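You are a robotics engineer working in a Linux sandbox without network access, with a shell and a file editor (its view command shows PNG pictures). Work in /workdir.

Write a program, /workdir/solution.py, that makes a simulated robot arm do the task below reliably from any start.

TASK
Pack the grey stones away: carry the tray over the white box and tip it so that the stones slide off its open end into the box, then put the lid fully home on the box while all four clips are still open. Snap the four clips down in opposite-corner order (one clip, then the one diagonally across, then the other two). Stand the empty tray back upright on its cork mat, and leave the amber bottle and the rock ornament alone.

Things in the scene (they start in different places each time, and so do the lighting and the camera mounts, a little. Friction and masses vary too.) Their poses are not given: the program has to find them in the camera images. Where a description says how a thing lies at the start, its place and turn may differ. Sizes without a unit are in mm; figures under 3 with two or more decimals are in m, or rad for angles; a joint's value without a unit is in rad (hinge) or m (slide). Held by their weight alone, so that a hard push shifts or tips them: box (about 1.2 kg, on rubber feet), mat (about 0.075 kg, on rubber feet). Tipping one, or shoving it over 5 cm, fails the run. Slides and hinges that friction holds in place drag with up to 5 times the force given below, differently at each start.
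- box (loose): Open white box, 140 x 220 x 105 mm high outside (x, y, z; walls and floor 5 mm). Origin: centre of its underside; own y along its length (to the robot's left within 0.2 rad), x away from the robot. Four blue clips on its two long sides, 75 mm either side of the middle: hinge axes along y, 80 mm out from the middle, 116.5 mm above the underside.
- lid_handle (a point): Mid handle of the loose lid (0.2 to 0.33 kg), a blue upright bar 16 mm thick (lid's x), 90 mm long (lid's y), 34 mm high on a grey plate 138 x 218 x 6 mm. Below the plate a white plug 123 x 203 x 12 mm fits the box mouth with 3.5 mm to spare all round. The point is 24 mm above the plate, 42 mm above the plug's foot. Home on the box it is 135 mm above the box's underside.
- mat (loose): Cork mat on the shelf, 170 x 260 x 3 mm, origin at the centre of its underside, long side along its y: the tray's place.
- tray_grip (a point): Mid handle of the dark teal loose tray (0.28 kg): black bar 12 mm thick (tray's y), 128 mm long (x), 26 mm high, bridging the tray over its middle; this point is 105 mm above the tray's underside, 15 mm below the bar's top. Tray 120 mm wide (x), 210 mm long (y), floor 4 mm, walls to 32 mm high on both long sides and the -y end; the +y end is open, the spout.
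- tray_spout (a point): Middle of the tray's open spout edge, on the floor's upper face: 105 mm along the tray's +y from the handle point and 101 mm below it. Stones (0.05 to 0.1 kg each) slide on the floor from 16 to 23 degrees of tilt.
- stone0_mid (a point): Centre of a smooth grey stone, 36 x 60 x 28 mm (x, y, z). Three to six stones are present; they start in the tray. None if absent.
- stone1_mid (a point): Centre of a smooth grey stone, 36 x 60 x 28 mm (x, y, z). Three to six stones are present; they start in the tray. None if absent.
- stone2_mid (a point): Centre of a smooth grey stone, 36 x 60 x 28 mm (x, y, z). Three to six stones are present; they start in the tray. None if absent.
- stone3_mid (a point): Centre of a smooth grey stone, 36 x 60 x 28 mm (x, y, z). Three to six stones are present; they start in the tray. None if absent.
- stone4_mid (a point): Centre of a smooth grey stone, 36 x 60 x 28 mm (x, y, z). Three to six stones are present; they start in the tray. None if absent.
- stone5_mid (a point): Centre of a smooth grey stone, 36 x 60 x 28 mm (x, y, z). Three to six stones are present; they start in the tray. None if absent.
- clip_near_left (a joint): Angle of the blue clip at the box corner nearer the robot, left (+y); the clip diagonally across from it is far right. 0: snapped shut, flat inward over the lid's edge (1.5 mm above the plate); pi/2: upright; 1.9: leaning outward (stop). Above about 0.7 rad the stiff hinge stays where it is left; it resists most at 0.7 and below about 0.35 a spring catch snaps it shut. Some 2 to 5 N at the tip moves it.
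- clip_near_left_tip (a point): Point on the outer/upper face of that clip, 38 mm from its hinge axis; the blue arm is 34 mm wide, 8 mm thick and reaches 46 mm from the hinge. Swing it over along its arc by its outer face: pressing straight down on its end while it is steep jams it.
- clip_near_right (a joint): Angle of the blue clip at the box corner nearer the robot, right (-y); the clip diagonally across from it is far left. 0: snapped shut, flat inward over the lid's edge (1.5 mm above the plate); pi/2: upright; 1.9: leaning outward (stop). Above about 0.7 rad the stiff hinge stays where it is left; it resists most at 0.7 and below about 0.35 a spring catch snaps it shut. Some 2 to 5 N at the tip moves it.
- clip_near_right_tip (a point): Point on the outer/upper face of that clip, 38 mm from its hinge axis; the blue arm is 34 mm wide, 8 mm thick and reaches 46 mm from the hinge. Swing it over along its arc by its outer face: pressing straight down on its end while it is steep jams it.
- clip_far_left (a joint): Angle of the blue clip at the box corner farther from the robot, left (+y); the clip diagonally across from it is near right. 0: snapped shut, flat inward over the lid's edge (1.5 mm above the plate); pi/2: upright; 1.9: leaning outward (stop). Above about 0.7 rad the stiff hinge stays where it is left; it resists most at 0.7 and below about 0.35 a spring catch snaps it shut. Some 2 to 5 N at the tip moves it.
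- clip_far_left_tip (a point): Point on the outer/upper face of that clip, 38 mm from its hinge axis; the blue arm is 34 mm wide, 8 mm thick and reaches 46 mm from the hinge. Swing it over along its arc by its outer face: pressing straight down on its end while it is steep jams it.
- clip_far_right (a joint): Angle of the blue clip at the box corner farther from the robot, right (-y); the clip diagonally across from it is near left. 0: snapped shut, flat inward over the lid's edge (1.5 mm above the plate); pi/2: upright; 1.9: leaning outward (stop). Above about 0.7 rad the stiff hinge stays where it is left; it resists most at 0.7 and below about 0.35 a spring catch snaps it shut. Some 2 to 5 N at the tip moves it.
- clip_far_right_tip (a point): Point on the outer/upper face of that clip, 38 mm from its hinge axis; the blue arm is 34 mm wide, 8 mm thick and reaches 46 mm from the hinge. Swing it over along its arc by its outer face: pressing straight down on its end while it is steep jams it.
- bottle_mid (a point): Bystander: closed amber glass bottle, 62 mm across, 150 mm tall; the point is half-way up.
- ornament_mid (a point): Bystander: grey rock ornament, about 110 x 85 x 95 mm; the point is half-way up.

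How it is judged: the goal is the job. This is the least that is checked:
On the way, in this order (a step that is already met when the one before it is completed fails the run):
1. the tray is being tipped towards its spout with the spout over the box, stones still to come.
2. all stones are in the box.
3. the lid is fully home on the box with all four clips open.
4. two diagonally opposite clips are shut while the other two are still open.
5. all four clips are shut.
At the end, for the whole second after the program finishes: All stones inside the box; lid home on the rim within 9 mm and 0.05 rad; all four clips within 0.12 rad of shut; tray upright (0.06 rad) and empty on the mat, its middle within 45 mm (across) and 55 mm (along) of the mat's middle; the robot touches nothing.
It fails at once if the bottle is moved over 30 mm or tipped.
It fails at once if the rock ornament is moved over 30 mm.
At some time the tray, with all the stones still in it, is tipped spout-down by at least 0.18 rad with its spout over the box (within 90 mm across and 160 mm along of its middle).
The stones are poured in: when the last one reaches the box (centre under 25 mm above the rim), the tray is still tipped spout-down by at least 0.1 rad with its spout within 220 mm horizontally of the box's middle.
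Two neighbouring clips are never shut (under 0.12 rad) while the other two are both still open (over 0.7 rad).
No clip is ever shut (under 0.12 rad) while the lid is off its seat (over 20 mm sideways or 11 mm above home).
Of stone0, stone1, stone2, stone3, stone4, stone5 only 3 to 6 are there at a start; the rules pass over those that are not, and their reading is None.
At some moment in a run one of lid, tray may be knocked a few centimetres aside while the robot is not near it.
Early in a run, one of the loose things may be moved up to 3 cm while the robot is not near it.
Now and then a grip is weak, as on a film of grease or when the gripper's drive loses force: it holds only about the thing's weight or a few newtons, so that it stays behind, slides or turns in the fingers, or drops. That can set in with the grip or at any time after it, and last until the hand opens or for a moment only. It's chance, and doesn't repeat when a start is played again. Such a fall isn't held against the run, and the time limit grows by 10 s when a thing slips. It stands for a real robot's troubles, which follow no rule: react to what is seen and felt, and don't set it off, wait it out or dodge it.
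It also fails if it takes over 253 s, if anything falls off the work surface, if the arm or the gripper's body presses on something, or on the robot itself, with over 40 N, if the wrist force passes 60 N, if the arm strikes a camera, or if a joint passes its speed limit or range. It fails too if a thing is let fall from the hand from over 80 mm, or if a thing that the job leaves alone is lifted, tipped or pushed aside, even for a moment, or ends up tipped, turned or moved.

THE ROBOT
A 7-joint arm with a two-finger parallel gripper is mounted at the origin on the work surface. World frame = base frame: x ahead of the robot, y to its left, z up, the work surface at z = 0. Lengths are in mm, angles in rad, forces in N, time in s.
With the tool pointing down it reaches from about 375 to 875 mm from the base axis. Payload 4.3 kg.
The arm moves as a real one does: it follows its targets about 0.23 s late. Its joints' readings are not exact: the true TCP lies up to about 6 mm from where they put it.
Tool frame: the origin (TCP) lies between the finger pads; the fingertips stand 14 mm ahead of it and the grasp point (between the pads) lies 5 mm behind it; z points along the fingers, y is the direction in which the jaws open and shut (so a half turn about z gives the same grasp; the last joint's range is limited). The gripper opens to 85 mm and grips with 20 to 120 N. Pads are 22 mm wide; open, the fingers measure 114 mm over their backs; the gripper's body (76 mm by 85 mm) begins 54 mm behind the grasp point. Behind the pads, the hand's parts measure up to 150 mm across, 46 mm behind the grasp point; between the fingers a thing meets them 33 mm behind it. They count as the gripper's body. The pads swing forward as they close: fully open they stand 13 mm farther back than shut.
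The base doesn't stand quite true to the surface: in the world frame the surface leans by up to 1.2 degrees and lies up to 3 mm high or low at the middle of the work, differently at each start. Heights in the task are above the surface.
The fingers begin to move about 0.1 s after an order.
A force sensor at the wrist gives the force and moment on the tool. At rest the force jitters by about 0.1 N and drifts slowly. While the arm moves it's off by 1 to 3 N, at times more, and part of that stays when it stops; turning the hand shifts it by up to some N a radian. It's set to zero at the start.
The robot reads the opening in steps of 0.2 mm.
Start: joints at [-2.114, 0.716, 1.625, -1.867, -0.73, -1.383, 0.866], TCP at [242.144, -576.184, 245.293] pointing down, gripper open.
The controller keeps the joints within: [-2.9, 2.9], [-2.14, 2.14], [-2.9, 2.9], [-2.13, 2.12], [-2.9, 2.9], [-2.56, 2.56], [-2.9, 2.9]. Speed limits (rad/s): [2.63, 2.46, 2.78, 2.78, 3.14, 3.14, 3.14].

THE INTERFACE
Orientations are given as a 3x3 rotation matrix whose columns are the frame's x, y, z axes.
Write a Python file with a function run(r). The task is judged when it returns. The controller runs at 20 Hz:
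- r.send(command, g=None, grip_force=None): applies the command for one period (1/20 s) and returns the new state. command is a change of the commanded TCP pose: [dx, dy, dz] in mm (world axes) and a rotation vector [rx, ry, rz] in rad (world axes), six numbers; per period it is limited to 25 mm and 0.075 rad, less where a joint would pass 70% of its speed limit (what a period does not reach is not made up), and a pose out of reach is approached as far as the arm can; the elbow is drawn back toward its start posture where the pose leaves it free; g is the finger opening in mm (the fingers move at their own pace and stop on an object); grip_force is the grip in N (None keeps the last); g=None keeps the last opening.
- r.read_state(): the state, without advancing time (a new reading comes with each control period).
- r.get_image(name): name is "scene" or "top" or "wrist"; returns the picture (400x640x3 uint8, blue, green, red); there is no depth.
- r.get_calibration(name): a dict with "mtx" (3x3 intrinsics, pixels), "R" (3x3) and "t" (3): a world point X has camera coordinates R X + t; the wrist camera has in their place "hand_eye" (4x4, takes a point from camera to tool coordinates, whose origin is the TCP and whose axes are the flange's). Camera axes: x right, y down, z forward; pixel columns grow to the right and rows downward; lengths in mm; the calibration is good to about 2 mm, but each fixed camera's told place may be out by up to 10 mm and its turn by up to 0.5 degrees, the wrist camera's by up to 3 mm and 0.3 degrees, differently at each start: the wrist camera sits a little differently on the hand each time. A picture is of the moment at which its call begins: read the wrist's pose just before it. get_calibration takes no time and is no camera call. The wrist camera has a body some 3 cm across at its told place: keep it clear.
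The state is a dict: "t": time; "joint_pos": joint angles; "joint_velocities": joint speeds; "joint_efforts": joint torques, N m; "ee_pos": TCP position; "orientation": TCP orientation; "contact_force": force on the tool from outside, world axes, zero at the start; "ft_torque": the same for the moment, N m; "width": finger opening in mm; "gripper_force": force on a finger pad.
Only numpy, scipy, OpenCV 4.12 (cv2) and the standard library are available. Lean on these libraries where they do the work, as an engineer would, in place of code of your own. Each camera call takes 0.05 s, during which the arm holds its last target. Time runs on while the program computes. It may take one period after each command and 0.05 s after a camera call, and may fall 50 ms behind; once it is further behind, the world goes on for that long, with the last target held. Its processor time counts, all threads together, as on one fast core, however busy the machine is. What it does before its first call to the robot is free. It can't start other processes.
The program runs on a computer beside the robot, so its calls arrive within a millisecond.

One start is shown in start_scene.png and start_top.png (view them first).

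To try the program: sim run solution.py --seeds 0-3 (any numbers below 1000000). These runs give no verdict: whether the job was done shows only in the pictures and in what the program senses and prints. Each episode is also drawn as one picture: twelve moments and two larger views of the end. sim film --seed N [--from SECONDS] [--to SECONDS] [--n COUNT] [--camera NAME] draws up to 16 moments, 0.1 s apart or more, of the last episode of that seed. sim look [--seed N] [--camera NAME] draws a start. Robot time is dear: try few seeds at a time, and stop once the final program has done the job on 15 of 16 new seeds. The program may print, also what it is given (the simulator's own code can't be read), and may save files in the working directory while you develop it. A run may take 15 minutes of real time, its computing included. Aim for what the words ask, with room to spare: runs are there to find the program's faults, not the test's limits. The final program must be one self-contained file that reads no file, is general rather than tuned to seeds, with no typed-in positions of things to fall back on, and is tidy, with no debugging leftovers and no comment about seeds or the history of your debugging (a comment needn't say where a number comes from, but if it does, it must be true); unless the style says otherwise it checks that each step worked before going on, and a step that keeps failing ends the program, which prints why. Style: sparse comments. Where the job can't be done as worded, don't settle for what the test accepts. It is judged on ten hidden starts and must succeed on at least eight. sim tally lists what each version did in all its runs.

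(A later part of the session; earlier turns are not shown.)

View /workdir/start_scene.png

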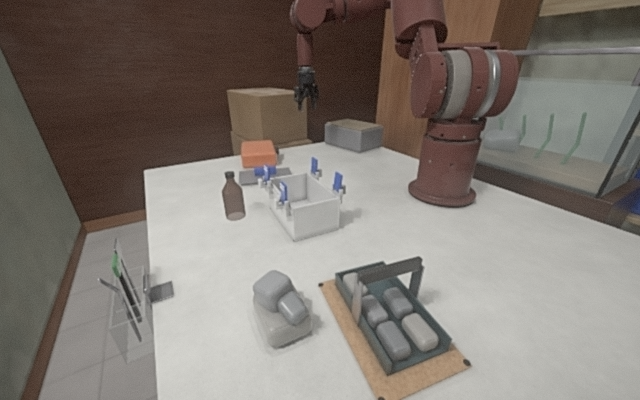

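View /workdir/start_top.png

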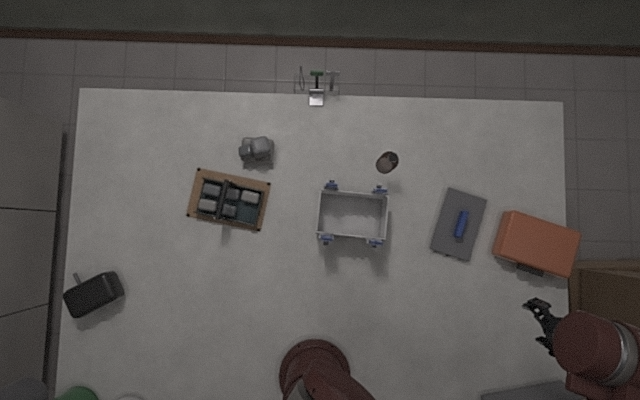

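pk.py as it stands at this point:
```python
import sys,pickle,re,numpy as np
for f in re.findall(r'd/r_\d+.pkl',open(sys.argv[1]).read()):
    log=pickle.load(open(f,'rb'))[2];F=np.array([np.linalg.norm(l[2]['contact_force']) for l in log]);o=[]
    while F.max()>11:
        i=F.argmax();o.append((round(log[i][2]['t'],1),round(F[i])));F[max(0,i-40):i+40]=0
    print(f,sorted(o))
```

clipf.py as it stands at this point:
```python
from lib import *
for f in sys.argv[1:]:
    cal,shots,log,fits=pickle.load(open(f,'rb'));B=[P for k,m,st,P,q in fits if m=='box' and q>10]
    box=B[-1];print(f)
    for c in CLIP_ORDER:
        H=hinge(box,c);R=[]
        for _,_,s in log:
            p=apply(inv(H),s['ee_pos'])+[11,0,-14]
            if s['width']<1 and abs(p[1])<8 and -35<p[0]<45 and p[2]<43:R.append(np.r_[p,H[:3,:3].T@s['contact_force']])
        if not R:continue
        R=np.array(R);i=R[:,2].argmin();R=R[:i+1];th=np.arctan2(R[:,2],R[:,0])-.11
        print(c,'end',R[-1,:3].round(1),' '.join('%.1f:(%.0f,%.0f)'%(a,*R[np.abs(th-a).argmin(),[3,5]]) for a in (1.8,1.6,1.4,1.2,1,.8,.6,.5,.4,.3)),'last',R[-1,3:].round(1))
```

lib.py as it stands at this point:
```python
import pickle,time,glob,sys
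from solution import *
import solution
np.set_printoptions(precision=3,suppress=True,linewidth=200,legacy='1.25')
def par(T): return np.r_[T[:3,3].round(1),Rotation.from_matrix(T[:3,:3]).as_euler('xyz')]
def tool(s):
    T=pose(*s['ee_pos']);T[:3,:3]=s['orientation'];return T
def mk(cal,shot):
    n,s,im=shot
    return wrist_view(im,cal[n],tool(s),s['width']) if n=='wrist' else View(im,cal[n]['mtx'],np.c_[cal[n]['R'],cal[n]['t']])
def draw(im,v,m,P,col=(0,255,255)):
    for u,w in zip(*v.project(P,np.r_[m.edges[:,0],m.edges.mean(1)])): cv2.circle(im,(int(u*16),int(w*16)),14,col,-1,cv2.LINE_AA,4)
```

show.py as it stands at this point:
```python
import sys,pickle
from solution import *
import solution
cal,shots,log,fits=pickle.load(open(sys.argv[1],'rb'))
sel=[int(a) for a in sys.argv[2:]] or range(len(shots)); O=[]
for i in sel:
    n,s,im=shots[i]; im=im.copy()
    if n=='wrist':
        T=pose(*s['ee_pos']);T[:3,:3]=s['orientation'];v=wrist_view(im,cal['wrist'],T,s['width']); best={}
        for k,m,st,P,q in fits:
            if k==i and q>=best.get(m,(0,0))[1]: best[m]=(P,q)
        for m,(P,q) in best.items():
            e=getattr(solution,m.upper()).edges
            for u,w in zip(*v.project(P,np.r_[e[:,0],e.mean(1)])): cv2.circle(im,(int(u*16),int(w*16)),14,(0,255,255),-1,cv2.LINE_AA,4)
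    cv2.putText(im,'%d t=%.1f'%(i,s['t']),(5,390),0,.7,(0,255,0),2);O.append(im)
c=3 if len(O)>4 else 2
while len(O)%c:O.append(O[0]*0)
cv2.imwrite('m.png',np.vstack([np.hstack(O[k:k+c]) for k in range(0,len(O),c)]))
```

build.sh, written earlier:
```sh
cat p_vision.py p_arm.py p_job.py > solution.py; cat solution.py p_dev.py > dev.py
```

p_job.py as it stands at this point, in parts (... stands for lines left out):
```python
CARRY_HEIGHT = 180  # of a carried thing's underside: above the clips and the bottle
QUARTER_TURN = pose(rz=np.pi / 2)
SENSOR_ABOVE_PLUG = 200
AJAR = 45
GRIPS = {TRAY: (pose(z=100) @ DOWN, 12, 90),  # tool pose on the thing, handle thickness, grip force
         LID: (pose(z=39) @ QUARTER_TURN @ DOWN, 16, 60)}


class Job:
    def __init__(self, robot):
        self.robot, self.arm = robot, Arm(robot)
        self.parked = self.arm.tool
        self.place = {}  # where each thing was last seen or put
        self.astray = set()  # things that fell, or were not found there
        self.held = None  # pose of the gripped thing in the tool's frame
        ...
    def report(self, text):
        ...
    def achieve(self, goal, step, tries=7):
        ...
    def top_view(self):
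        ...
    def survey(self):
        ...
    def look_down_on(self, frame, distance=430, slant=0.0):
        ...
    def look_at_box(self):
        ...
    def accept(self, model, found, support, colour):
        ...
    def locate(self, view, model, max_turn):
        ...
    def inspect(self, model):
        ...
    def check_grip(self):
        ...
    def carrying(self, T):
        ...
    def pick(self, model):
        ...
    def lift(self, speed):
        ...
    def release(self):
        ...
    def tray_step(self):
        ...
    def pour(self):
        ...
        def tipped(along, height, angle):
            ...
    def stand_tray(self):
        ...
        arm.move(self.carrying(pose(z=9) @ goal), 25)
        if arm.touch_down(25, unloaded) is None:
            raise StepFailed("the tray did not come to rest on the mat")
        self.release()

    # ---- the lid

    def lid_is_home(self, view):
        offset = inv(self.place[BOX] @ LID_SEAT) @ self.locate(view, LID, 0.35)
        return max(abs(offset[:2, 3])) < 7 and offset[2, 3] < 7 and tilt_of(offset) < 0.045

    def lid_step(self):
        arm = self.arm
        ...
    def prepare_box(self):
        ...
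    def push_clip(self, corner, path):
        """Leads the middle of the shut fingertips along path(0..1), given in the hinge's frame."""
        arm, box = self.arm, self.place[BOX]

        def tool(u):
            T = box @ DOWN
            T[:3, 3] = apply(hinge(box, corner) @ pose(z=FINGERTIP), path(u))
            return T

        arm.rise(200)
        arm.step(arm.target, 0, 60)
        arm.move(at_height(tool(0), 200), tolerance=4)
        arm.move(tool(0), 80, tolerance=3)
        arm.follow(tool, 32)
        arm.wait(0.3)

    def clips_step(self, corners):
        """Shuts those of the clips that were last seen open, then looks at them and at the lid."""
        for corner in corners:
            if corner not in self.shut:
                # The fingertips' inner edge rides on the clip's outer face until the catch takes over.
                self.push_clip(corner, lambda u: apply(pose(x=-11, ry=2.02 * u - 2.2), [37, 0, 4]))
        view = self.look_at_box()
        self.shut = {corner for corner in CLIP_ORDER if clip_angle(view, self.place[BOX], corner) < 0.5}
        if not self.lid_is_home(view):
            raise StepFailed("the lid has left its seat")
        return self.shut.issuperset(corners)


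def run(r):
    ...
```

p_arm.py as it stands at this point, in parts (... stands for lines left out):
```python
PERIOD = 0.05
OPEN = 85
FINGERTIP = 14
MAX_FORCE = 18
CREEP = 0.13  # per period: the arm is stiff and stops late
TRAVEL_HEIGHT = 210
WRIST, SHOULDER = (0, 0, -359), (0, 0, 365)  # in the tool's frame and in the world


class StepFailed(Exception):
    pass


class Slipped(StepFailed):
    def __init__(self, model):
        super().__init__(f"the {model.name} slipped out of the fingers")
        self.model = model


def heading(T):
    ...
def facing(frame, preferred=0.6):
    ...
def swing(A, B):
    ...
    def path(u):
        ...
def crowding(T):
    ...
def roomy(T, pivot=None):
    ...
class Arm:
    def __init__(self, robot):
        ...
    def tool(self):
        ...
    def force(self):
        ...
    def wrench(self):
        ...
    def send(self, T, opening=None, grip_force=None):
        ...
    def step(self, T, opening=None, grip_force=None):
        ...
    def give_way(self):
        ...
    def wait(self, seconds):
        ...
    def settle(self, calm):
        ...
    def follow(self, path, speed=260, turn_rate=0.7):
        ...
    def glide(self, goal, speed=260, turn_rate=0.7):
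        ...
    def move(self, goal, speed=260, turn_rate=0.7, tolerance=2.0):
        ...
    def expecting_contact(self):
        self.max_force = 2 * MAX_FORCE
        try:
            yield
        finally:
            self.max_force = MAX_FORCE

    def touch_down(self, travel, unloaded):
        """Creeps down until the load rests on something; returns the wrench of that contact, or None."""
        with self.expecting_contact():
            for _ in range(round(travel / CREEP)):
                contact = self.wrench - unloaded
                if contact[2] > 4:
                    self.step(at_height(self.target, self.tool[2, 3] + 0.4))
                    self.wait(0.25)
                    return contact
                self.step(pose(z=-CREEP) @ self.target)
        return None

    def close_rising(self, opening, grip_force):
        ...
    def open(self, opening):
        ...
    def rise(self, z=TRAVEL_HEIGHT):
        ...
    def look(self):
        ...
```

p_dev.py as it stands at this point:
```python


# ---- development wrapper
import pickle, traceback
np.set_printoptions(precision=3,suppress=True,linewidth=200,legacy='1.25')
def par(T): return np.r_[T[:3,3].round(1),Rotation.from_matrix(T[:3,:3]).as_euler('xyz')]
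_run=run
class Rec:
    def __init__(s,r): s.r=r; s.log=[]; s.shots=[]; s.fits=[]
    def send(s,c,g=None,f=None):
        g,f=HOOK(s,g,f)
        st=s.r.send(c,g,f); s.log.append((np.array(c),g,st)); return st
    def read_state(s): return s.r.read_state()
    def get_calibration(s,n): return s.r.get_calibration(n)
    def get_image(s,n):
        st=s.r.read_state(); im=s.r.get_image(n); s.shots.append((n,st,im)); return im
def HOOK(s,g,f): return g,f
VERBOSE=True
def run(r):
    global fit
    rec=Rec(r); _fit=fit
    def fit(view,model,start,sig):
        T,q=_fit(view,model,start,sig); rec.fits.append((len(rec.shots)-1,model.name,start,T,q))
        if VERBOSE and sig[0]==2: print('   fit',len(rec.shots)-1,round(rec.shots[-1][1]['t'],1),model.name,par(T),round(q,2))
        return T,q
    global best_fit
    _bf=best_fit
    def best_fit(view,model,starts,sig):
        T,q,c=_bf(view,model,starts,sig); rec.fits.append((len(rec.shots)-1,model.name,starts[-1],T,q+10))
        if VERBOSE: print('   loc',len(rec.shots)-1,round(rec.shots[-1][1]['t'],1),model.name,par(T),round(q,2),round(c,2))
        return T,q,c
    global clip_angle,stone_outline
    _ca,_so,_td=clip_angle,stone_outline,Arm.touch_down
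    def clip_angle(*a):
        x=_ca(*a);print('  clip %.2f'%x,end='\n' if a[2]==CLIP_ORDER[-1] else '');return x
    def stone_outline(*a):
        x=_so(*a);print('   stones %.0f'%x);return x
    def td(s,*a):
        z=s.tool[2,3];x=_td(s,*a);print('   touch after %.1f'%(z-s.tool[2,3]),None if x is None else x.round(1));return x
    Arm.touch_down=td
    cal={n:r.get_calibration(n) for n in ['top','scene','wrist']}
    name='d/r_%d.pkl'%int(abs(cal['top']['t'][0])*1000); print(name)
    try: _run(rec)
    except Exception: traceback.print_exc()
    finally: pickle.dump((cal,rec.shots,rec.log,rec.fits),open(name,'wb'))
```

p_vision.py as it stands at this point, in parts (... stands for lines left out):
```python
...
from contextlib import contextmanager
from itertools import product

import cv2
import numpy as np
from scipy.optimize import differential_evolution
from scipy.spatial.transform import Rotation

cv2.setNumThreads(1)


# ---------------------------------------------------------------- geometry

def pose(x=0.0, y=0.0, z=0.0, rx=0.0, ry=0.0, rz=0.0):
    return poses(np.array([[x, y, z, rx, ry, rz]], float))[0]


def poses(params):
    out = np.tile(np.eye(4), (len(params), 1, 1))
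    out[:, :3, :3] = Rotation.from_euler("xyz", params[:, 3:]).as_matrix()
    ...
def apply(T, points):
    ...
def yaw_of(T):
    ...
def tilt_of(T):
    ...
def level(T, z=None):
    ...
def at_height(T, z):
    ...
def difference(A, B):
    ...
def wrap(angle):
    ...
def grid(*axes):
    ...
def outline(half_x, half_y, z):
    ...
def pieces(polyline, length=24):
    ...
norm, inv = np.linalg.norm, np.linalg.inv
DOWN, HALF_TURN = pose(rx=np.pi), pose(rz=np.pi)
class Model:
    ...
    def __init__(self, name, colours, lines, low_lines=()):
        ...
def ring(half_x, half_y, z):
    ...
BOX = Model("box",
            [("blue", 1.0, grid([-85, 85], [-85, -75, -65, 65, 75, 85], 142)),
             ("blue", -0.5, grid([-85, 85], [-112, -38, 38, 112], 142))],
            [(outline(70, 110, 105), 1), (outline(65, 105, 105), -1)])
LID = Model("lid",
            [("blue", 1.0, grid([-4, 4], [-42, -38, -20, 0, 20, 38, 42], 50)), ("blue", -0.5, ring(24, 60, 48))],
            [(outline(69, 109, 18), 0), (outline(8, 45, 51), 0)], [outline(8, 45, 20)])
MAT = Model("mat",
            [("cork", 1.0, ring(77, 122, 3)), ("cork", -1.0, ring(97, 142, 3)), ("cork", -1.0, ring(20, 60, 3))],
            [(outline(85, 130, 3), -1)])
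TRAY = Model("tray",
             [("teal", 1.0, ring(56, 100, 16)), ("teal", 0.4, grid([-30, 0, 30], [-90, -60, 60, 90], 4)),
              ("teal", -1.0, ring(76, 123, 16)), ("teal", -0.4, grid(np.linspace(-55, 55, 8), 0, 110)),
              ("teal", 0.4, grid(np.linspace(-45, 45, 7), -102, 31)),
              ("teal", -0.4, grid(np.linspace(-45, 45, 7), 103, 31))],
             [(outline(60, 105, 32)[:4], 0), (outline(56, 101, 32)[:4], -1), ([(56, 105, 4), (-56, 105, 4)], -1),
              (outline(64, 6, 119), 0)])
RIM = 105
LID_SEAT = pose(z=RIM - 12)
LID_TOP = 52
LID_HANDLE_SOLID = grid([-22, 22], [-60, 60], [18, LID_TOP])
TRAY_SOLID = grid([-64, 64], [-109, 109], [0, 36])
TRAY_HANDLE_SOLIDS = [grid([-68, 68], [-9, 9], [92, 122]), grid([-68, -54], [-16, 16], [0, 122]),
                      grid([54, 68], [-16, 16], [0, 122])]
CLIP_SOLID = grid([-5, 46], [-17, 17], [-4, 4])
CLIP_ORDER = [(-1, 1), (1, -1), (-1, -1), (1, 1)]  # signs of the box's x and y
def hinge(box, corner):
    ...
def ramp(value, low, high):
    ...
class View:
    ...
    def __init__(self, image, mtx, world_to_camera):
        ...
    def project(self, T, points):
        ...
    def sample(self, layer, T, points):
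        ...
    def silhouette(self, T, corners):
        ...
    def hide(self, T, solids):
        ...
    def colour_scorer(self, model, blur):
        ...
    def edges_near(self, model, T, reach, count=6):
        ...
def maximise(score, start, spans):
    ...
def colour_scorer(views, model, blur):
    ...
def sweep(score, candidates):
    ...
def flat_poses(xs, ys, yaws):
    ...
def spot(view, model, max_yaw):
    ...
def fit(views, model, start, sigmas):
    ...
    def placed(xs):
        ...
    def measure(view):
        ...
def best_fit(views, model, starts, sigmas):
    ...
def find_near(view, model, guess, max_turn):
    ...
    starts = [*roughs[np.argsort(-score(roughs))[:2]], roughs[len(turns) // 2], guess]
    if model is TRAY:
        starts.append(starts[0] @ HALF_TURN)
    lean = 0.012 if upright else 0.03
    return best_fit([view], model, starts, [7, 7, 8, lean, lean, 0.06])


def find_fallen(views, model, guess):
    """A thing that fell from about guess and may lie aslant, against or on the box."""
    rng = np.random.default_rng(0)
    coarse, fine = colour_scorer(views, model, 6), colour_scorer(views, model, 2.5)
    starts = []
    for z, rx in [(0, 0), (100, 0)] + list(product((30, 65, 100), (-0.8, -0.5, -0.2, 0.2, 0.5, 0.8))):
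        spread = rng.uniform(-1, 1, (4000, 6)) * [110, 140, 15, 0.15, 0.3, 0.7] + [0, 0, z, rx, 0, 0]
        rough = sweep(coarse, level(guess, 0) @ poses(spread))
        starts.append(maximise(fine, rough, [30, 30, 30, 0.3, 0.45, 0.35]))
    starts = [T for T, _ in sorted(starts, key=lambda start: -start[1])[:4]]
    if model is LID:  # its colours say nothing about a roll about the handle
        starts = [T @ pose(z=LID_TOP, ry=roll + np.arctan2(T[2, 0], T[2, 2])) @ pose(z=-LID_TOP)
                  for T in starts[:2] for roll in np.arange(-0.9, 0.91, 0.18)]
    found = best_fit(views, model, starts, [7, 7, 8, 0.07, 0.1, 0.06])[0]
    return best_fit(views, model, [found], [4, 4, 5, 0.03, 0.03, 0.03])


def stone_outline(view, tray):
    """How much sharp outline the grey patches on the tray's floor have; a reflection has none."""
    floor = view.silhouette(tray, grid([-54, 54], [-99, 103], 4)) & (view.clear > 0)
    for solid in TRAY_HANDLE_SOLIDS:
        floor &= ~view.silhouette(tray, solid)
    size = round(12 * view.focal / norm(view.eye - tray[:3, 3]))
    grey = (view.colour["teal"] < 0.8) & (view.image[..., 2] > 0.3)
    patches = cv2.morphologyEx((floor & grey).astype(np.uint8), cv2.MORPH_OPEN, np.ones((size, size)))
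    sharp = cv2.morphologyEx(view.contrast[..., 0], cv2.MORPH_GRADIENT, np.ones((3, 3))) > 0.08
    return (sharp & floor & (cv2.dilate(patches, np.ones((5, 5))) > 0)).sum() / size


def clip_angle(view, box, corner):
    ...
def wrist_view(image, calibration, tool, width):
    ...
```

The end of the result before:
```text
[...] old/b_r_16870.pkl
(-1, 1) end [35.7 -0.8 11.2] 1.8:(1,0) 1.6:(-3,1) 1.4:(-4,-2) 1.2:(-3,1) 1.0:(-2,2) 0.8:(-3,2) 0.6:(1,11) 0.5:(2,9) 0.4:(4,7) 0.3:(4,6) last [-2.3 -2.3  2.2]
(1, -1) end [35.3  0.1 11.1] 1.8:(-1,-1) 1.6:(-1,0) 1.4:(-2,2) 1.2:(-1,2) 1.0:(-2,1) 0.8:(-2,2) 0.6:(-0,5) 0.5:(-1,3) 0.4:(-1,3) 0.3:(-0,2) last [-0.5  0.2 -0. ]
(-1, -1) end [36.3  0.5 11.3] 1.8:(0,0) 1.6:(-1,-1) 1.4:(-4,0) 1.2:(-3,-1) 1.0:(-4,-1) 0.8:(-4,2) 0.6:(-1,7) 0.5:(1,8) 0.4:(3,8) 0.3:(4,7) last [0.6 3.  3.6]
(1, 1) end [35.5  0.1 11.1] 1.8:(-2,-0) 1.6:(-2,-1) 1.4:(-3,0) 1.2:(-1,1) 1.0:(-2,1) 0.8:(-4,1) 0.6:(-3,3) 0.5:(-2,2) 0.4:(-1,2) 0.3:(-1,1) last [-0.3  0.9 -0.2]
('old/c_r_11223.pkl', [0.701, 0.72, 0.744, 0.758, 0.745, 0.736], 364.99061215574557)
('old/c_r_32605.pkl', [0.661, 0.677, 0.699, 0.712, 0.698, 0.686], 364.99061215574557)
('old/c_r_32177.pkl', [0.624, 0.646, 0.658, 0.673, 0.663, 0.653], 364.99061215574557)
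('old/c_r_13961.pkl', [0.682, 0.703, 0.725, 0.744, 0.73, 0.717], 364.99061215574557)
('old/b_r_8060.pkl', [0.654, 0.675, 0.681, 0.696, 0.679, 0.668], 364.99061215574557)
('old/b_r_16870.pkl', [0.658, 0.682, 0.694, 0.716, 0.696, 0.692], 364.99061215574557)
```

```bash
cd /workdir; python3 - <<'E'
s=open('p_job.py').read()
s=s.replace('''                # The fingertips' inner edge rides on the clip's outer face until the catch takes over.
                self.push_clip(corner, lambda u: apply(pose(x=-11, ry=2.02 * u - 2.2), [37, 0, 4]))
''','''                self.push_clip(corner, closing_arc)
                self.arm.touch_down(16, np.zeros(6), 24)
''')
s=s.replace('''class Job:''','''def closing_arc(u):
    """The fingertips' inner edge rides on the clip's outer face. It never rises, which would lift the box."""
    angle = 2.1 - 1.85 * u
    radius = 36 / np.sin(max(angle, np.pi / 2)) + 4 * max(angle - 1.2, 0)
    return apply(pose(x=-11, ry=-angle), [radius, 0, 4])


class Job:''')
open('p_job.py','w').write(s)
s=open('p_arm.py').read()
s=s.replace("travel, unloaded):","travel, unloaded, force=4):").replace("contact[2] > 4","contact[2] > force")
open('p_arm.py','w').write(s)
E
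sh build.sh; sim run dev.py --seeds 7 > o.txt; tail -22 o.txt; head -2 o.txt; python3 pk.py o.txt; python3 clipf.py d/r_13961.pkl; cat > clipg.py <<'E'
from lib import *
for f in sys.argv[1:]:
    cal,shots,log,fits=pickle.load(open(f,'rb'));box=[P for k,m,st,P,q in fits if m=='box' and q>10][-1]
    for c in CLIP_ORDER:
        H=hinge(box,c);R=[]
        for _,_,s in log:
            p=apply(inv(H),s['ee_pos'])+[11,0,-14]
            if s['width']<1 and abs(p[1])<8 and 25<p[0]<45 and p[2]<17:R.append((p[2],s['contact_force'][2]))
        if not R: continue
        R=np.array(R);R=R[:R[:,0].argmin()+2];print(c,' '.join('%.1f:%.0f'%tuple(r) for r in np.r_[R[:-20:5],R[-20:]]))
E
python3 clipg.py d/r_13961.pkl
```

```text
       fit 11 46.8 lid [420.8   262.5     2.7     0.008  -0.004  -1.03 ] 0.54
       loc 11 46.8 lid [420.9   262.5     2.6     0.01   -0.005  -1.03 ] 0.74 0.29
       touch after 7.5 None
      50.9 s  the grip on the lid is weak
       loc 12 54.2 box [566.9   -38.4    -1.3     0.002  -0.001  -0.089] 0.73 0.96
      clip 1.60  clip 1.75  clip 1.60  clip 1.55
       loc 13 56.6 lid [419.9   258.1    -0.9    -0.006  -0.006  -1.029] 0.71 1.0
       loc 14 60.2 lid [421.6   261.9    -0.2     0.011  -0.009  -1.031] 0.61 0.71
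       fit 15 63.9 lid [420.9   262.3    10.5     0.011  -0.001  -1.027] 0.75
       fit 16 67.4 lid [566.1   -38.2   182.2    -0.006   0.012  -0.092] 0.77
       touch after 18.2 [  0.4  -1.    4.3 251.6 207.7  33.1]
       loc 17 79.5 lid [567.3   -40.6    90.8     0.013  -0.01   -0.082] 0.71 1.0
      79.5 s  done: put the lid home
       touch after 8.1 [ -0.3   1.9  26.1 509.3  14.6 -13. ]
      91.4 s  the hand met something in its way
       touch after 8.1 [  -6.4    1.6   24.   395.8 1223.4    2.4]
     101.5 s  the hand met something in its way
       touch after 8.2 [  -8.     2.6   26.   553.5 1558.2   18.4]
     111.6 s  the hand met something in its way
     111.6 s  stopped: could not shut one diagonal pair of clips: the hand met something in its way
seed 7 drawn, picture: /workdir/pics/film_18_7.png
1 run
seed 7: ran (112.92 s, 2.92 s of it while the program computed)
  peaks (forces smoothed over 0.04 s; joint_speed as a share of its limit): {'wrist_N': 31.77, 'joint_speed': 0.55}
d/r_13961.pkl [(86.5, 16), (90.7, 31), (101.1, 30), (110.9, 32)]
d/r_13961.pkl
(-1, 1) end [34.1 -0.1  5.3] 1.8:(0,-1) 1.6:(-0,1) 1.4:(-6,7) 1.2:(-4,8) 1.0:(-3,8) 0.8:(-1,-0) 0.6:(1,15) 0.5:(-1,-2) 0.4:(3,10) 0.3:(-0,-0) last [-9.5  2.  30.2]
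(-1, 1) 16.4:10 13.7:8 13.5:7 13.2:7 12.6:6 12.0:6 11.5:5 10.9:3 10.3:5 9.5:5 8.9:5 8.0:5 7.1:5 6.3:5 5.8:14 5.5:26 5.4:30 5.4:30 5.8:6 6.6:-1 15.1:-0 13.4:-0 13.5:-0 12.8:-0 12.2:0 11.7:-0 11.2:-0 10.5:-0 9.3:-0 8.7:-0 8.0:-0 7.4:-0 6.7:0 6.1:-0 5.7:13 5.4:27 5.4:28 5.5:18 6.6:-0 10.8:-1 14.5:-0 13.5:-0 13.6:-1 13.1:-0 12.6:-0 11.4:-0 10.6:-0 9.9:-0 9.2:-0 8.5:-0 7.9:-0 7.2:-0 6.6:-1 5.9:-0 5.8:4 5.7:8 5.7:11 5.7:13 5.6:15 5.6:18 5.5:21 5.5:23 5.4:26 5.4:28 5.3:30 5.3:30 5.3:30 5.3:30 5.3:30 5.3:30 5.3:30 5.3:30 5.4:27
```

```bash
cd /workdir; python3 - <<'E'
s=open('p_job.py').read()
a=s.index('        arm.follow(tool, 32)');b=s.index('def run')
s=s[:a]+'''        with arm.expecting_contact():
            arm.follow(tool, 26)

    def shut_clip(self, corner):
        """Swings a clip over and presses it onto its stop, as a stiff hinge can hold against the catch."""
        arm = self.arm
        self.push_clip(corner, closing_arc)
        stopped = arm.touch_down(16, np.zeros(6), 17) is not None
        height = apply(inv(hinge(self.place[BOX], corner)) @ arm.tool, [0, 0, FINGERTIP])[2]
        with arm.expecting_contact():
            arm.rise(200)
        return stopped and height < 11.5

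    def clips_step(self, corners):
        """Shuts those of the clips that are still open, then looks at them and at the lid."""
        for corner in corners:
            if corner not in self.shut and self.shut_clip(corner):
                self.shut.add(corner)
        view = self.look_at_box()
        self.shut = {corner for corner in self.shut if clip_angle(view, self.place[BOX], corner) < 0.65}
        if not self.lid_is_home(view, 12):
            raise StepFailed("the lid has left its seat")
        return self.shut.issuperset(corners)


'''+s[b:]
s=s.replace("def lid_is_home(self, view):","def lid_is_home(self, view, play=7):").replace("max(abs(offset[:2, 3])) < 7 ","max(abs(offset[:2, 3])) < play ")
open('p_job.py','w').write(s)
s=open('p_dev.py').read()
s=s.replace("end='\\n' if a[2]==CLIP_ORDER[-1] else ''","end=''")
open('p_dev.py','w').write(s)
E
sh build.sh; cat > mkdrop.sh <<'E'
# usage: mkdrop.sh name condition stage
cat dev.py > drop_$1.py; cat >> drop_$1.py <<X
_step=Arm.step; _n=[0]
def step(s,T,o=None,f=None):
    if _n[0]==0 and s.holding:
        J=JOB[0];P=s.tool@J.held;B=inv(J.place[BOX])@P;z=P[2,3];y=B[1,3];tilt=tilt_of(P);name=s.holding.name;loaded=J.loaded
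        if $2: _n[0]=1;print('DROP at',s.state['t'],par(B))
    if 0<_n[0]<10: o=(20 if _n[0]<9 else 0);_n[0]+=1
    _step(s,T,o,f)
Arm.step=step
JOB=[]
def _run(r):
    job=Job(r);JOB.append(job)
    try:
        job.achieve("find",job.survey);job.achieve("$3",job.$3_step)
    except StepFailed as e: job.report(f"stopped: {e}")
    job.top_view()
X
E
sh mkdrop.sh a "loaded and z>170 and y>-290" tray; sh mkdrop.sh b "loaded and z>170 and y<60" tray; sh mkdrop.sh c "loaded and tilt>.22" tray; sh mkdrop.sh e "z>170 and abs(y)<130" lid
(sim run drop_a.py --seeds 10; sim run drop_b.py --seeds 6; sim run drop_c.py --seeds 12; sim run drop_e.py --seeds 11) > o.txt; cat o.txt; python3 pk.py o.txt
```

```text
seed 10: ran (53.14 s, 3.04 s of it while the program computed)
  peaks (forces smoothed over 0.04 s; joint_speed as a share of its limit): {'wrist_N': 12.28, 'joint_speed': 0.4}
  printed:
    d/r_8060.pkl
       loc 1 4.8 box [594.2    23.3    -0.8    -0.      0.002  -0.121] 0.68 1.0
       4.8 s  done: find
       loc 2 7.4 tray [ 437.4   -305.4      1.1      0.011    0.007    0.15 ] 0.69 1.42
       loc 2 7.4 mat [ 431.9   -316.9     -1.9      0.005    0.003    0.225] 0.79 0.92
       loc 3 10.5 tray [ 438.2   -304.4      1.3      0.006    0.01     0.153] 0.68 1.19
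       fit 4 14.4 tray [ 438.    -301.6     11.       0.004    0.011    0.155] 0.63
    DROP at 16.3417 [ -70.6   -282.3    180.3      0.004   -0.001    0.173]
      17.0 s  the tray slipped out of the fingers
       loc 6 20.4 tray [ 549.2   -191.5     -1.6     -0.033    0.047   -0.097] 0.52 1.3
       loc 6 20.4 tray [ 549.2   -191.5     -1.7     -0.034    0.047   -0.097] 0.54 1.3
       loc 6 20.4 mat [ 439.1   -314.7     -1.6      0.008    0.016    0.199] 0.62 -0.21
       loc 7 23.8 tray [ 550.4   -190.5      0.5      0.005    0.04    -0.095] 0.66 1.16
       fit 8 27.5 tray [ 550.9   -187.7     11.5      0.002    0.039   -0.091] 0.67
       fit 9 29.9 tray [ 576.4   -122.1    178.3     -0.003    0.003   -0.123] 0.67
       loc 9 29.9 box [592.7    29.8    -0.2     0.      0.004  -0.121] 0.66 0.71
       fit 10 39.5 tray [ 438.9   -314.6     42.3      0.01     0.016    0.198] 0.7
       touch after 10.5 [ -2.2   0.    8.3 172.  341.8  -4.5]
       loc 11 48.5 tray [ 438.2   -315.3      0.4      0.013    0.01     0.197] 0.68 1.55
       loc 11 48.5 mat [ 435.6   -311.3     -2.6      0.006    0.01     0.195] 0.75 0.95
       stones 0
      48.5 s  done: tray
seed 10 drawn, picture: /workdir/pics/film_19_10.png
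1 run
seed 6: ran (50.53 s, 8.32 s of it while the program computed)
  peaks (forces smoothed over 0.04 s; joint_speed as a share of its limit): {'wrist_N': 8.1, 'joint_speed': 0.44}
  printed:
    d/r_5057.pkl
       loc 1 5.1 box [606.5   -54.3     3.1    -0.003   0.003  -0.031] 0.66 0.87
       5.1 s  done: find
       loc 2 8.6 tray [504.7   366.1     6.9    -0.003   0.013  -0.174] 0.67 1.21
       loc 2 8.6 mat [489.8   357.6     3.7     0.001   0.008  -0.083] 0.88 0.77
       loc 3 11.3 tray [505.6   367.      9.5     0.004   0.012  -0.174] 0.73 0.96
       fit 4 15.1 tray [506.1   366.2    19.7     0.004   0.014  -0.174] 0.78
    DROP at 18.5167 [ 22.4    55.9   179.7     0.001  -0.001  -0.05 ]
      19.2 s  the tray slipped out of the fingers
       loc 6 22.3 tray [643.4   -50.9   121.9     0.477  -0.55   -0.325] 0.35 0.54
       loc 6 22.3 tray [643.5   -51.2   124.3     0.493  -0.546  -0.335] 0.39 0.53
      22.3 s  the tray is not where it was expected
       loc 8 26.9 tray [643.    -48.3   114.7     0.444  -0.493  -0.283] 0.34 0.57
       loc 8 26.9 tray [643.1   -48.5   114.9     0.444  -0.493  -0.284] 0.37 0.57
      26.9 s  the tray is not where it was expected
       loc 10 31.3 tray [641.4   -44.7   117.      0.377  -0.53   -0.252] 0.34 0.67
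       loc 10 31.3 tray [642.2   -48.7   114.9     0.452  -0.532  -0.298] 0.37 0.55
      31.3 s  the tray is not where it was expected
       loc 12 35.8 tray [640.8   -44.3   116.3     0.381  -0.519  -0.25 ] 0.35 0.67
       loc 12 35.8 tray [640.8   -44.5   116.1     0.381  -0.518  -0.251] 0.36 0.66
      35.8 s  the tray is not where it was expected
       loc 14 40.2 tray [642.4   -45.    118.6     0.389  -0.546  -0.261] 0.34 0.65
       loc 14 40.2 tray [639.9   -46.9   112.1     0.44   -0.497  -0.276] 0.35 0.62
      40.2 s  the tray is not where it was expected
       loc 16 44.7 tray [640.    -47.2   112.6     0.442  -0.5    -0.278] 0.36 0.61
       loc 16 44.7 tray [640.    -47.3   112.7     0.442  -0.499  -0.278] 0.38 0.61
      44.7 s  the tray is not where it was expected
      44.7 s  stopped: could not tray: the tray is not where it was expected
seed 6 drawn, picture: /workdir/pics/film_20_6.png
1 run
seed 12: ran (52.02 s, 8.62 s of it while the program computed)
  peaks (forces smoothed over 0.04 s; joint_speed as a share of its limit): {'wrist_N': 8.58, 'joint_speed': 0.54}
  printed:
    d/r_11223.pkl
       loc 1 4.8 box [549.8    91.3     2.3    -0.005  -0.005  -0.113] 0.82 1.0
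       4.8 s  done: find
       loc 2 8.2 tray [ 604.1   -250.       7.7     -0.005   -0.01    -0.221] 0.78 1.12
       loc 2 8.2 mat [ 612.3   -248.8      4.7     -0.003   -0.004   -0.215] 0.77 0.74
       loc 3 10.9 tray [ 605.4   -250.      10.      -0.002   -0.02    -0.222] 0.77 0.97
       fit 4 14.7 tray [ 605.1   -249.4     19.       0.001   -0.019   -0.222] 0.81
       fit 5 17.8 tray [532.9   -52.    182.9    -0.004  -0.005  -0.113] 0.86
       loc 5 17.8 box [548.6    93.2     1.2    -0.005  -0.007  -0.114] 0.75 0.7
    DROP at 19.5167 [  -0.3   -119.7    144.9     -0.216   -0.001   -0.001]
      20.2 s  the tray slipped out of the fingers
       loc 7 23.7 tray [522.2    47.3    53.9    -1.053   0.164  -0.014] 0.34 0.81
       loc 7 23.7 tray [522.1    47.4    53.5    -1.052   0.165  -0.013] 0.36 0.81
      23.7 s  the tray is not where it was expected
       loc 9 28.1 tray [522.6    47.     53.5    -1.057   0.158  -0.017] 0.33 0.81
       loc 9 28.1 tray [522.4    47.1    53.3    -1.057   0.159  -0.017] 0.35 0.81
      28.1 s  the tray is not where it was expected
       loc 11 32.6 tray [526.1    34.     76.4    -1.058   0.155  -0.022] 0.32 0.85
       loc 11 32.6 tray [526.1    33.6    77.     -1.058   0.154  -0.022] 0.33 0.84
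      32.6 s  the tray is not where it was expected
       loc 13 37.1 tray [522.7    47.     53.7    -1.056   0.16   -0.018] 0.33 0.82
       loc 13 37.1 tray [522.6    47.3    53.2    -1.056   0.157  -0.019] 0.35 0.82
      37.1 s  the tray is not where it was expected
       loc 15 41.6 tray [522.3    46.8    54.2    -1.056   0.167  -0.014] 0.33 0.81
       loc 15 41.6 tray [522.1    47.     53.9    -1.056   0.166  -0.015] 0.35 0.81
      41.6 s  the tray is not where it was expected
       loc 17 46.0 tray [522.     46.9    54.3    -1.055   0.173  -0.012] 0.33 0.81
       loc 17 46.0 tray [521.9    47.     54.2    -1.055   0.174  -0.011] 0.34 0.8
      46.0 s  the tray is not where it was expected
      46.0 s  stopped: could not tray: the tray is not where it was expected
seed 12 drawn, picture: /workdir/pics/film_21_12.png
1 run
seed 11: ran (51.82 s, 2.77 s of it while the program computed)
  peaks (forces smoothed over 0.04 s; joint_speed as a share of its limit): {'wrist_N': 4.35, 'joint_speed': 0.57}
  printed:
    d/r_32605.pkl
       loc 1 4.7 box [525.5   -60.5    -3.9    -0.001  -0.003  -0.173] 0.54 0.92
       4.7 s  done: find
       loc 2 5.8 box [525.4   -60.5    -4.1    -0.001  -0.004  -0.172] 0.51 0.92
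      clip 1.45  clip 1.55  clip 1.80  clip 1.65   loc 3 8.9 lid [ 406.6   -361.1     -5.1     -0.011    0.002    1.429] 0.75 1.0
       loc 4 11.9 lid [ 409.3   -358.7     -4.6     -0.005    0.008    1.428] 0.8 0.71
       fit 5 15.6 lid [ 408.8   -359.3      0.7      0.003    0.009    1.426] 0.77
    DROP at 17.925 [   1.5   -123.     185.7      0.005   -0.001    2.544]
      18.6 s  the lid slipped out of the fingers
       loc 7 22.0 lid [ 516.6   -119.3     96.9      0.018   -0.003    2.93 ] 0.68 1.0
       loc 7 22.0 lid [ 516.6   -119.3     97.       0.019   -0.003    2.93 ] 0.69 1.0
       loc 8 26.2 lid [ 516.3   -116.2     99.7      0.001    0.009    2.925] 0.71 0.71
       fit 9 30.3 lid [ 516.9   -116.2    110.1      0.013    0.01     2.922] 0.78
       fit 10 32.2 lid [526.4   -60.1   180.4     0.03    0.007   2.967] 0.8
       touch after 19.4 [  -0.3   -1.1    4.6  243.7 -427.4  -95.2]
       loc 11 46.1 lid [525.5   -60.6    84.9     0.008  -0.002   2.973] 0.68 1.0
      46.1 s  done: lid
seed 11 drawn, picture: /workdir/pics/film_22_11.png
1 run
d/r_8060.pkl [(45.8, 12)]
d/r_5057.pkl []
d/r_11223.pkl []
d/r_32605.pkl []
```

```bash
cd /workdir; for f in $(grep -o 'd/r_[0-9]*.pkl' o.txt); do cp $f old/d_$(basename $f); done; python3 show.py d/r_8060.pkl 5 6 7 9 11 12; cp m.png a.png;  python3 show.py d/r_5057.pkl 5 6 17 5 5; cp m.png b.png; python3 show.py d/r_11223.pkl 6 7 18 6 6; python3 -c "
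import cv2,numpy as np
cv2.imwrite('m.png',np.vstack([cv2.imread('a.png')]+[cv2.imread(f)[:400] for f in ('b.png','m.png')]))"
```

View /workdir/m.png

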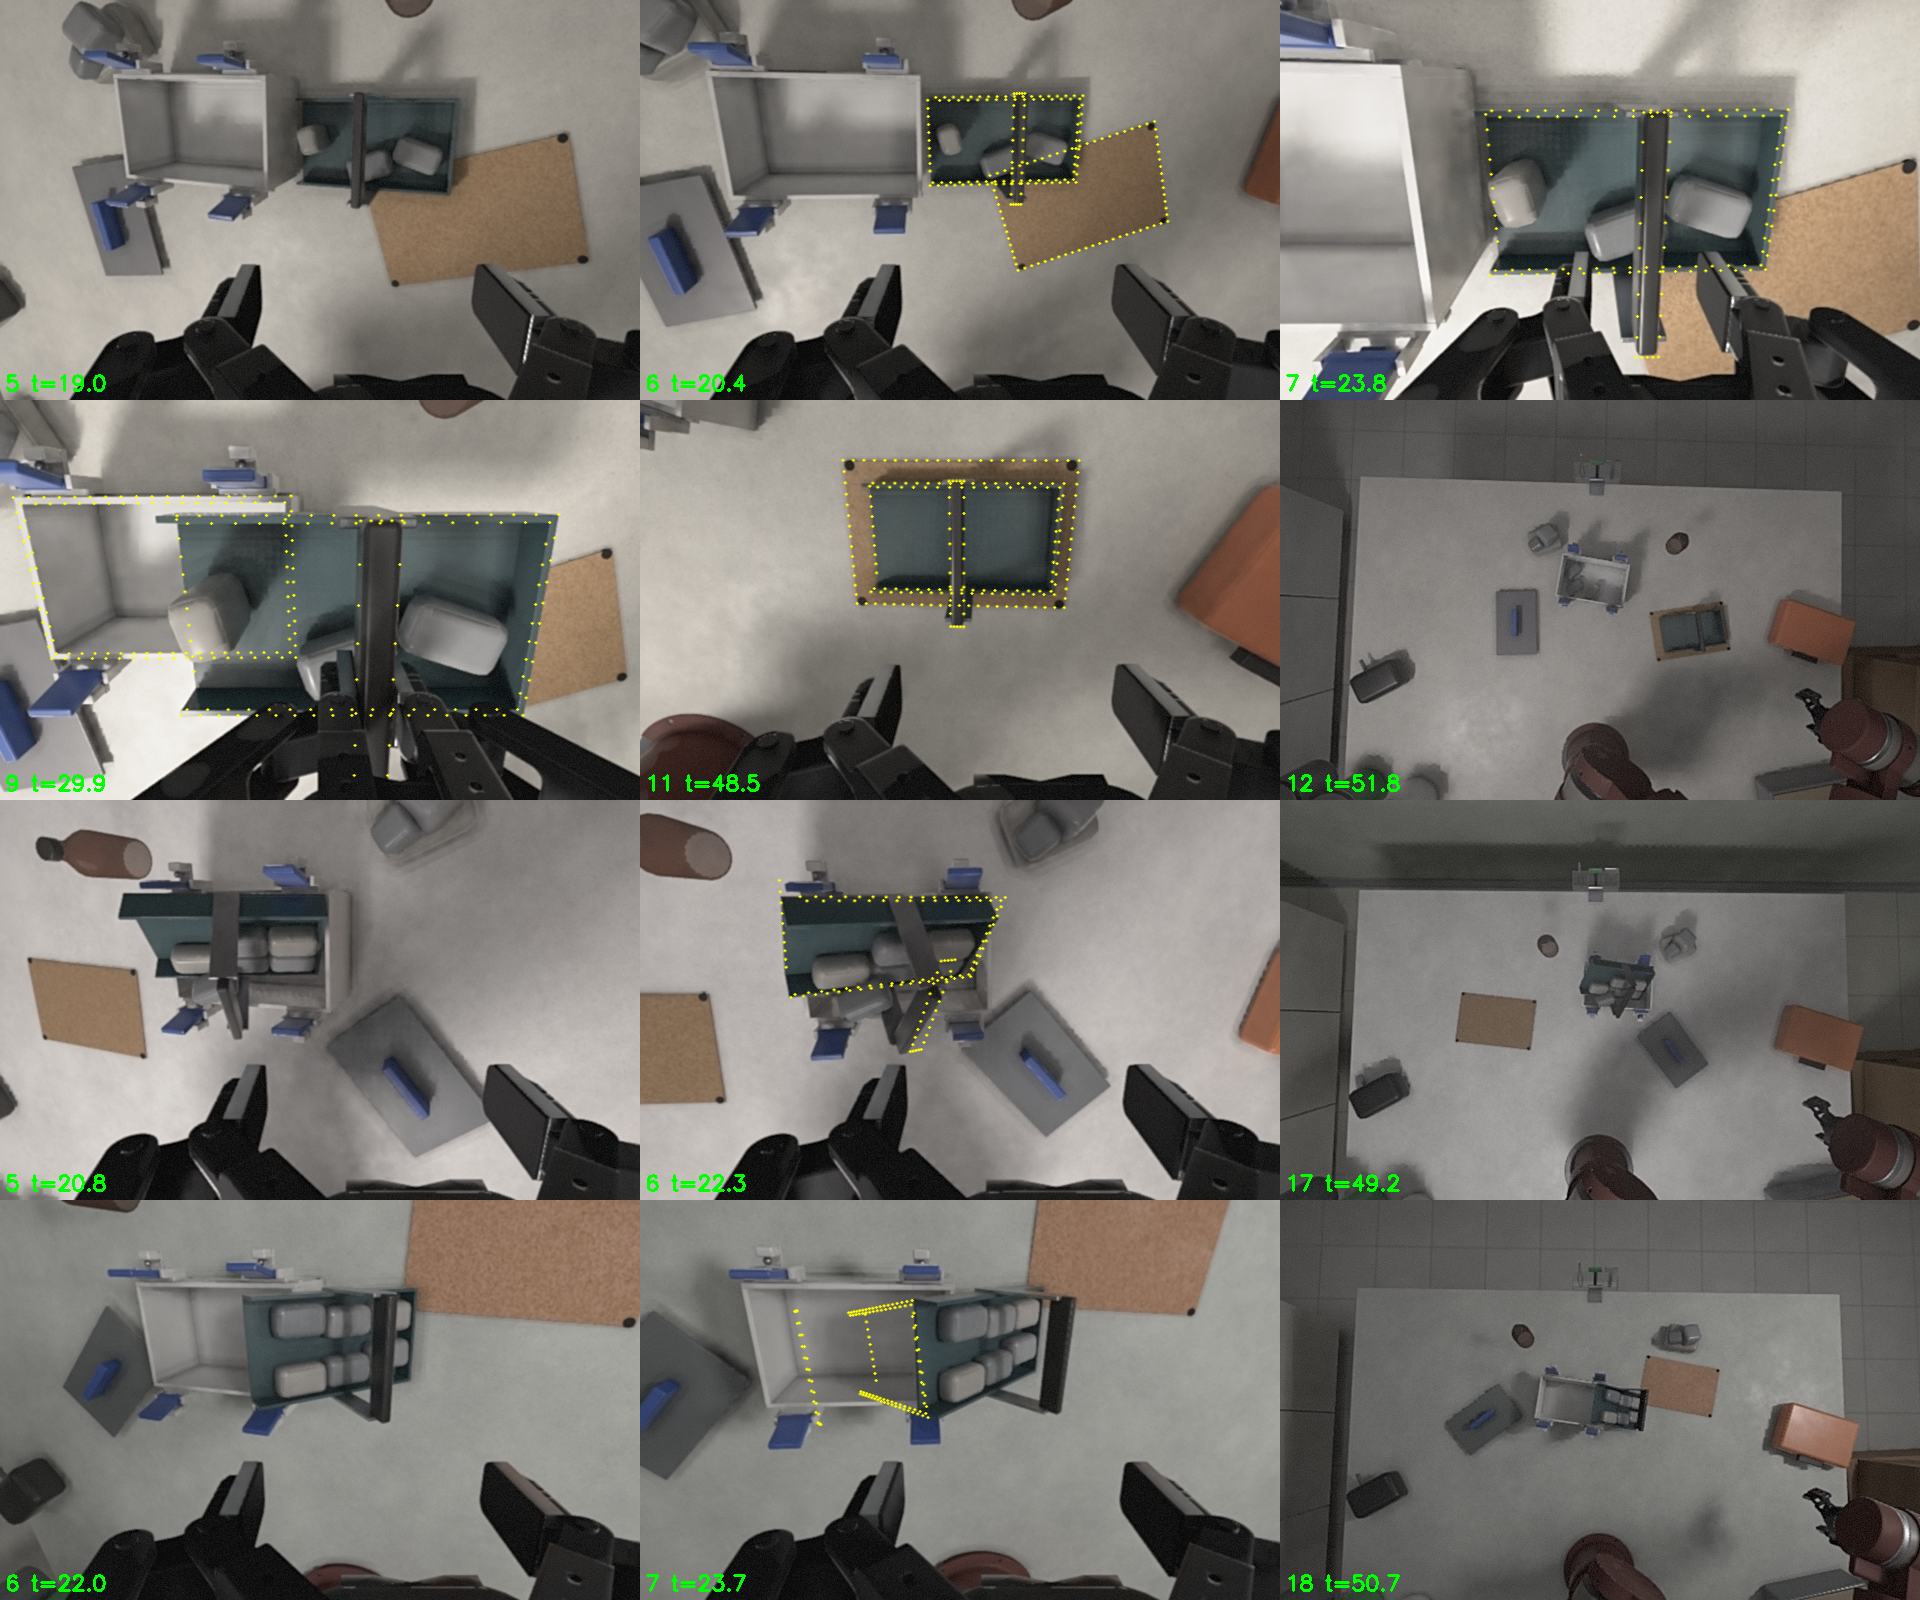

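```bash
cd /workdir; python3 - <<'E'
s=open('p_vision.py').read()
a=s.index('def find_fallen');b=s.index('def stone_outline')
s=s[:a]+'''def teal_centre(views):
    """Where two views place the middle of the tray's teal."""
    pixels = []
    for view in views:
        mask = (view.colour["teal"] * view.clear > 0.95).astype(np.uint8)
        mask = cv2.morphologyEx(cv2.medianBlur(mask, 5), cv2.MORPH_CLOSE, np.ones((25, 25)))
        contours = cv2.findContours(mask, cv2.RETR_EXTERNAL, cv2.CHAIN_APPROX_SIMPLE)[0]
        if not contours:
            raise StepFailed("the tray is not in sight")
        pixels.append(np.array(cv2.minAreaRect(max(contours, key=cv2.contourArea))[0]))
    point = cv2.triangulatePoints(views[0].projection, views[1].projection, *pixels).ravel()
    return point[:3] / point[3]


def find_fallen(views, model, guess):
    """A thing that fell from about guess and may lie aslant, against or on the box."""
    rng = np.random.default_rng(0)
    coarse, fine = colour_scorer(views, model, 6), colour_scorer(views, model, 2.5)
    if model is TRAY:
        centre, reach = pose(*teal_centre(views) - [0, 0, 15], rz=yaw_of(guess)), [25, 25, 25]
    else:
        centre, reach = level(guess, 55), [120, 120, 60]
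    starts = []
    for pitch in np.arange(-1, 1.01, 0.2):
        spread = rng.uniform(-1, 1, (8000, 6)) * [*reach, 0.1, 0.3, 0.7] + [0, 0, 0, pitch, 0, 0]
        starts.append(maximise(fine, sweep(coarse, centre @ poses(spread)), [20, 20, 20, 0.15, 0.3, 0.25]))
    starts = [T for T, _ in sorted(starts, key=lambda start: -start[1])[:6]]
    if model is LID:  # its colours say nothing about a roll about the handle
        starts = [T @ pose(z=LID_TOP, ry=roll + np.arctan2(T[2, 0], T[2, 2])) @ pose(z=-LID_TOP)
                  for T in starts[:2] for roll in np.arange(-0.9, 0.91, 0.18)]
    found = best_fit(views, model, starts, [7, 7, 8, 0.07, 0.1, 0.06])[0]
    return best_fit(views, model, [found], [4, 4, 5, 0.03, 0.03, 0.03])


'''+s[b:]
s=s.replace('''cv2.setNumThreads(1)
''','''cv2.setNumThreads(1)


class StepFailed(Exception):
    pass
''')
open('p_vision.py','w').write(s)
s=open('p_arm.py').read()
s=s.replace('''class StepFailed(Exception):
    pass


''','')
open('p_arm.py','w').write(s)
E
sh build.sh; cat > t8.py <<'E'
from lib import *
O=[]
for f,ks,M,g in [('d_r_11223',(6,7),TRAY,pose(535,-30,140,rz=-.11)),('d_r_11223',(8,9),TRAY,pose(535,-30,140,rz=-.11)),('d_r_5057',(5,6),TRAY,pose(620,-40,140)),('d_r_8060',(5,6),TRAY,pose(520,-220,140)),('b_r_32177',(7,8),TRAY,pose(464,253,0,rz=.27)),('d_r_32605',(6,7),LID,pose(520,-140,180,rz=2.7))]:
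    cal,shots,log,fits=pickle.load(open(f'old/{f}.pkl','rb'));V=[mk(cal,shots[k]) for k in ks];t=time.process_time()
    r=find_fallen(V,M,g);print(par(r[0]),r[1:],time.process_time()-t,teal_centre(V) if M is TRAY else '')
    im=shots[ks[1]][2].copy();draw(im,V[1],M,r[0]);O.append(im)
cv2.imwrite('m.png',np.vstack([np.hstack(O[:3]),np.hstack(O[3:])]))
E
OMP_NUM_THREADS=1 python3 t8.py
```

View /workdir/m.png

```text
[531.6   -45.1    76.9     0.774  -0.008  -0.117] (0.5836605462820265, 0.4742406) 0.85823888 [519.422 -47.076  77.571]
[531.9   -45.2    77.      0.773  -0.017  -0.124] (0.554318833693338, 0.45600057) 0.8507726749999998 [519.262 -46.925  76.041]
[619.2   -32.2   202.6    -0.613   0.022  -0.071] (0.2608535955354141, 0.45392036) 0.8628482740000001 [641.658 -62.377 251.385]
[ 549.2   -191.5     -1.7     -0.034    0.048   -0.097] (0.5421785876151201, 1.2967541) 0.8467075510000002 [ 543.961 -197.794   -0.518]
[419.3   290.3     1.     -0.      0.025   0.236] (0.5025358027973411, 1.0411383) 0.8288592280000002 [398.466 282.796 -31.148]
[ 516.6   -119.3     97.       0.019   -0.003    2.93 ] (0.6942393549355109, 0.9970966) 1.0179635929999993
```

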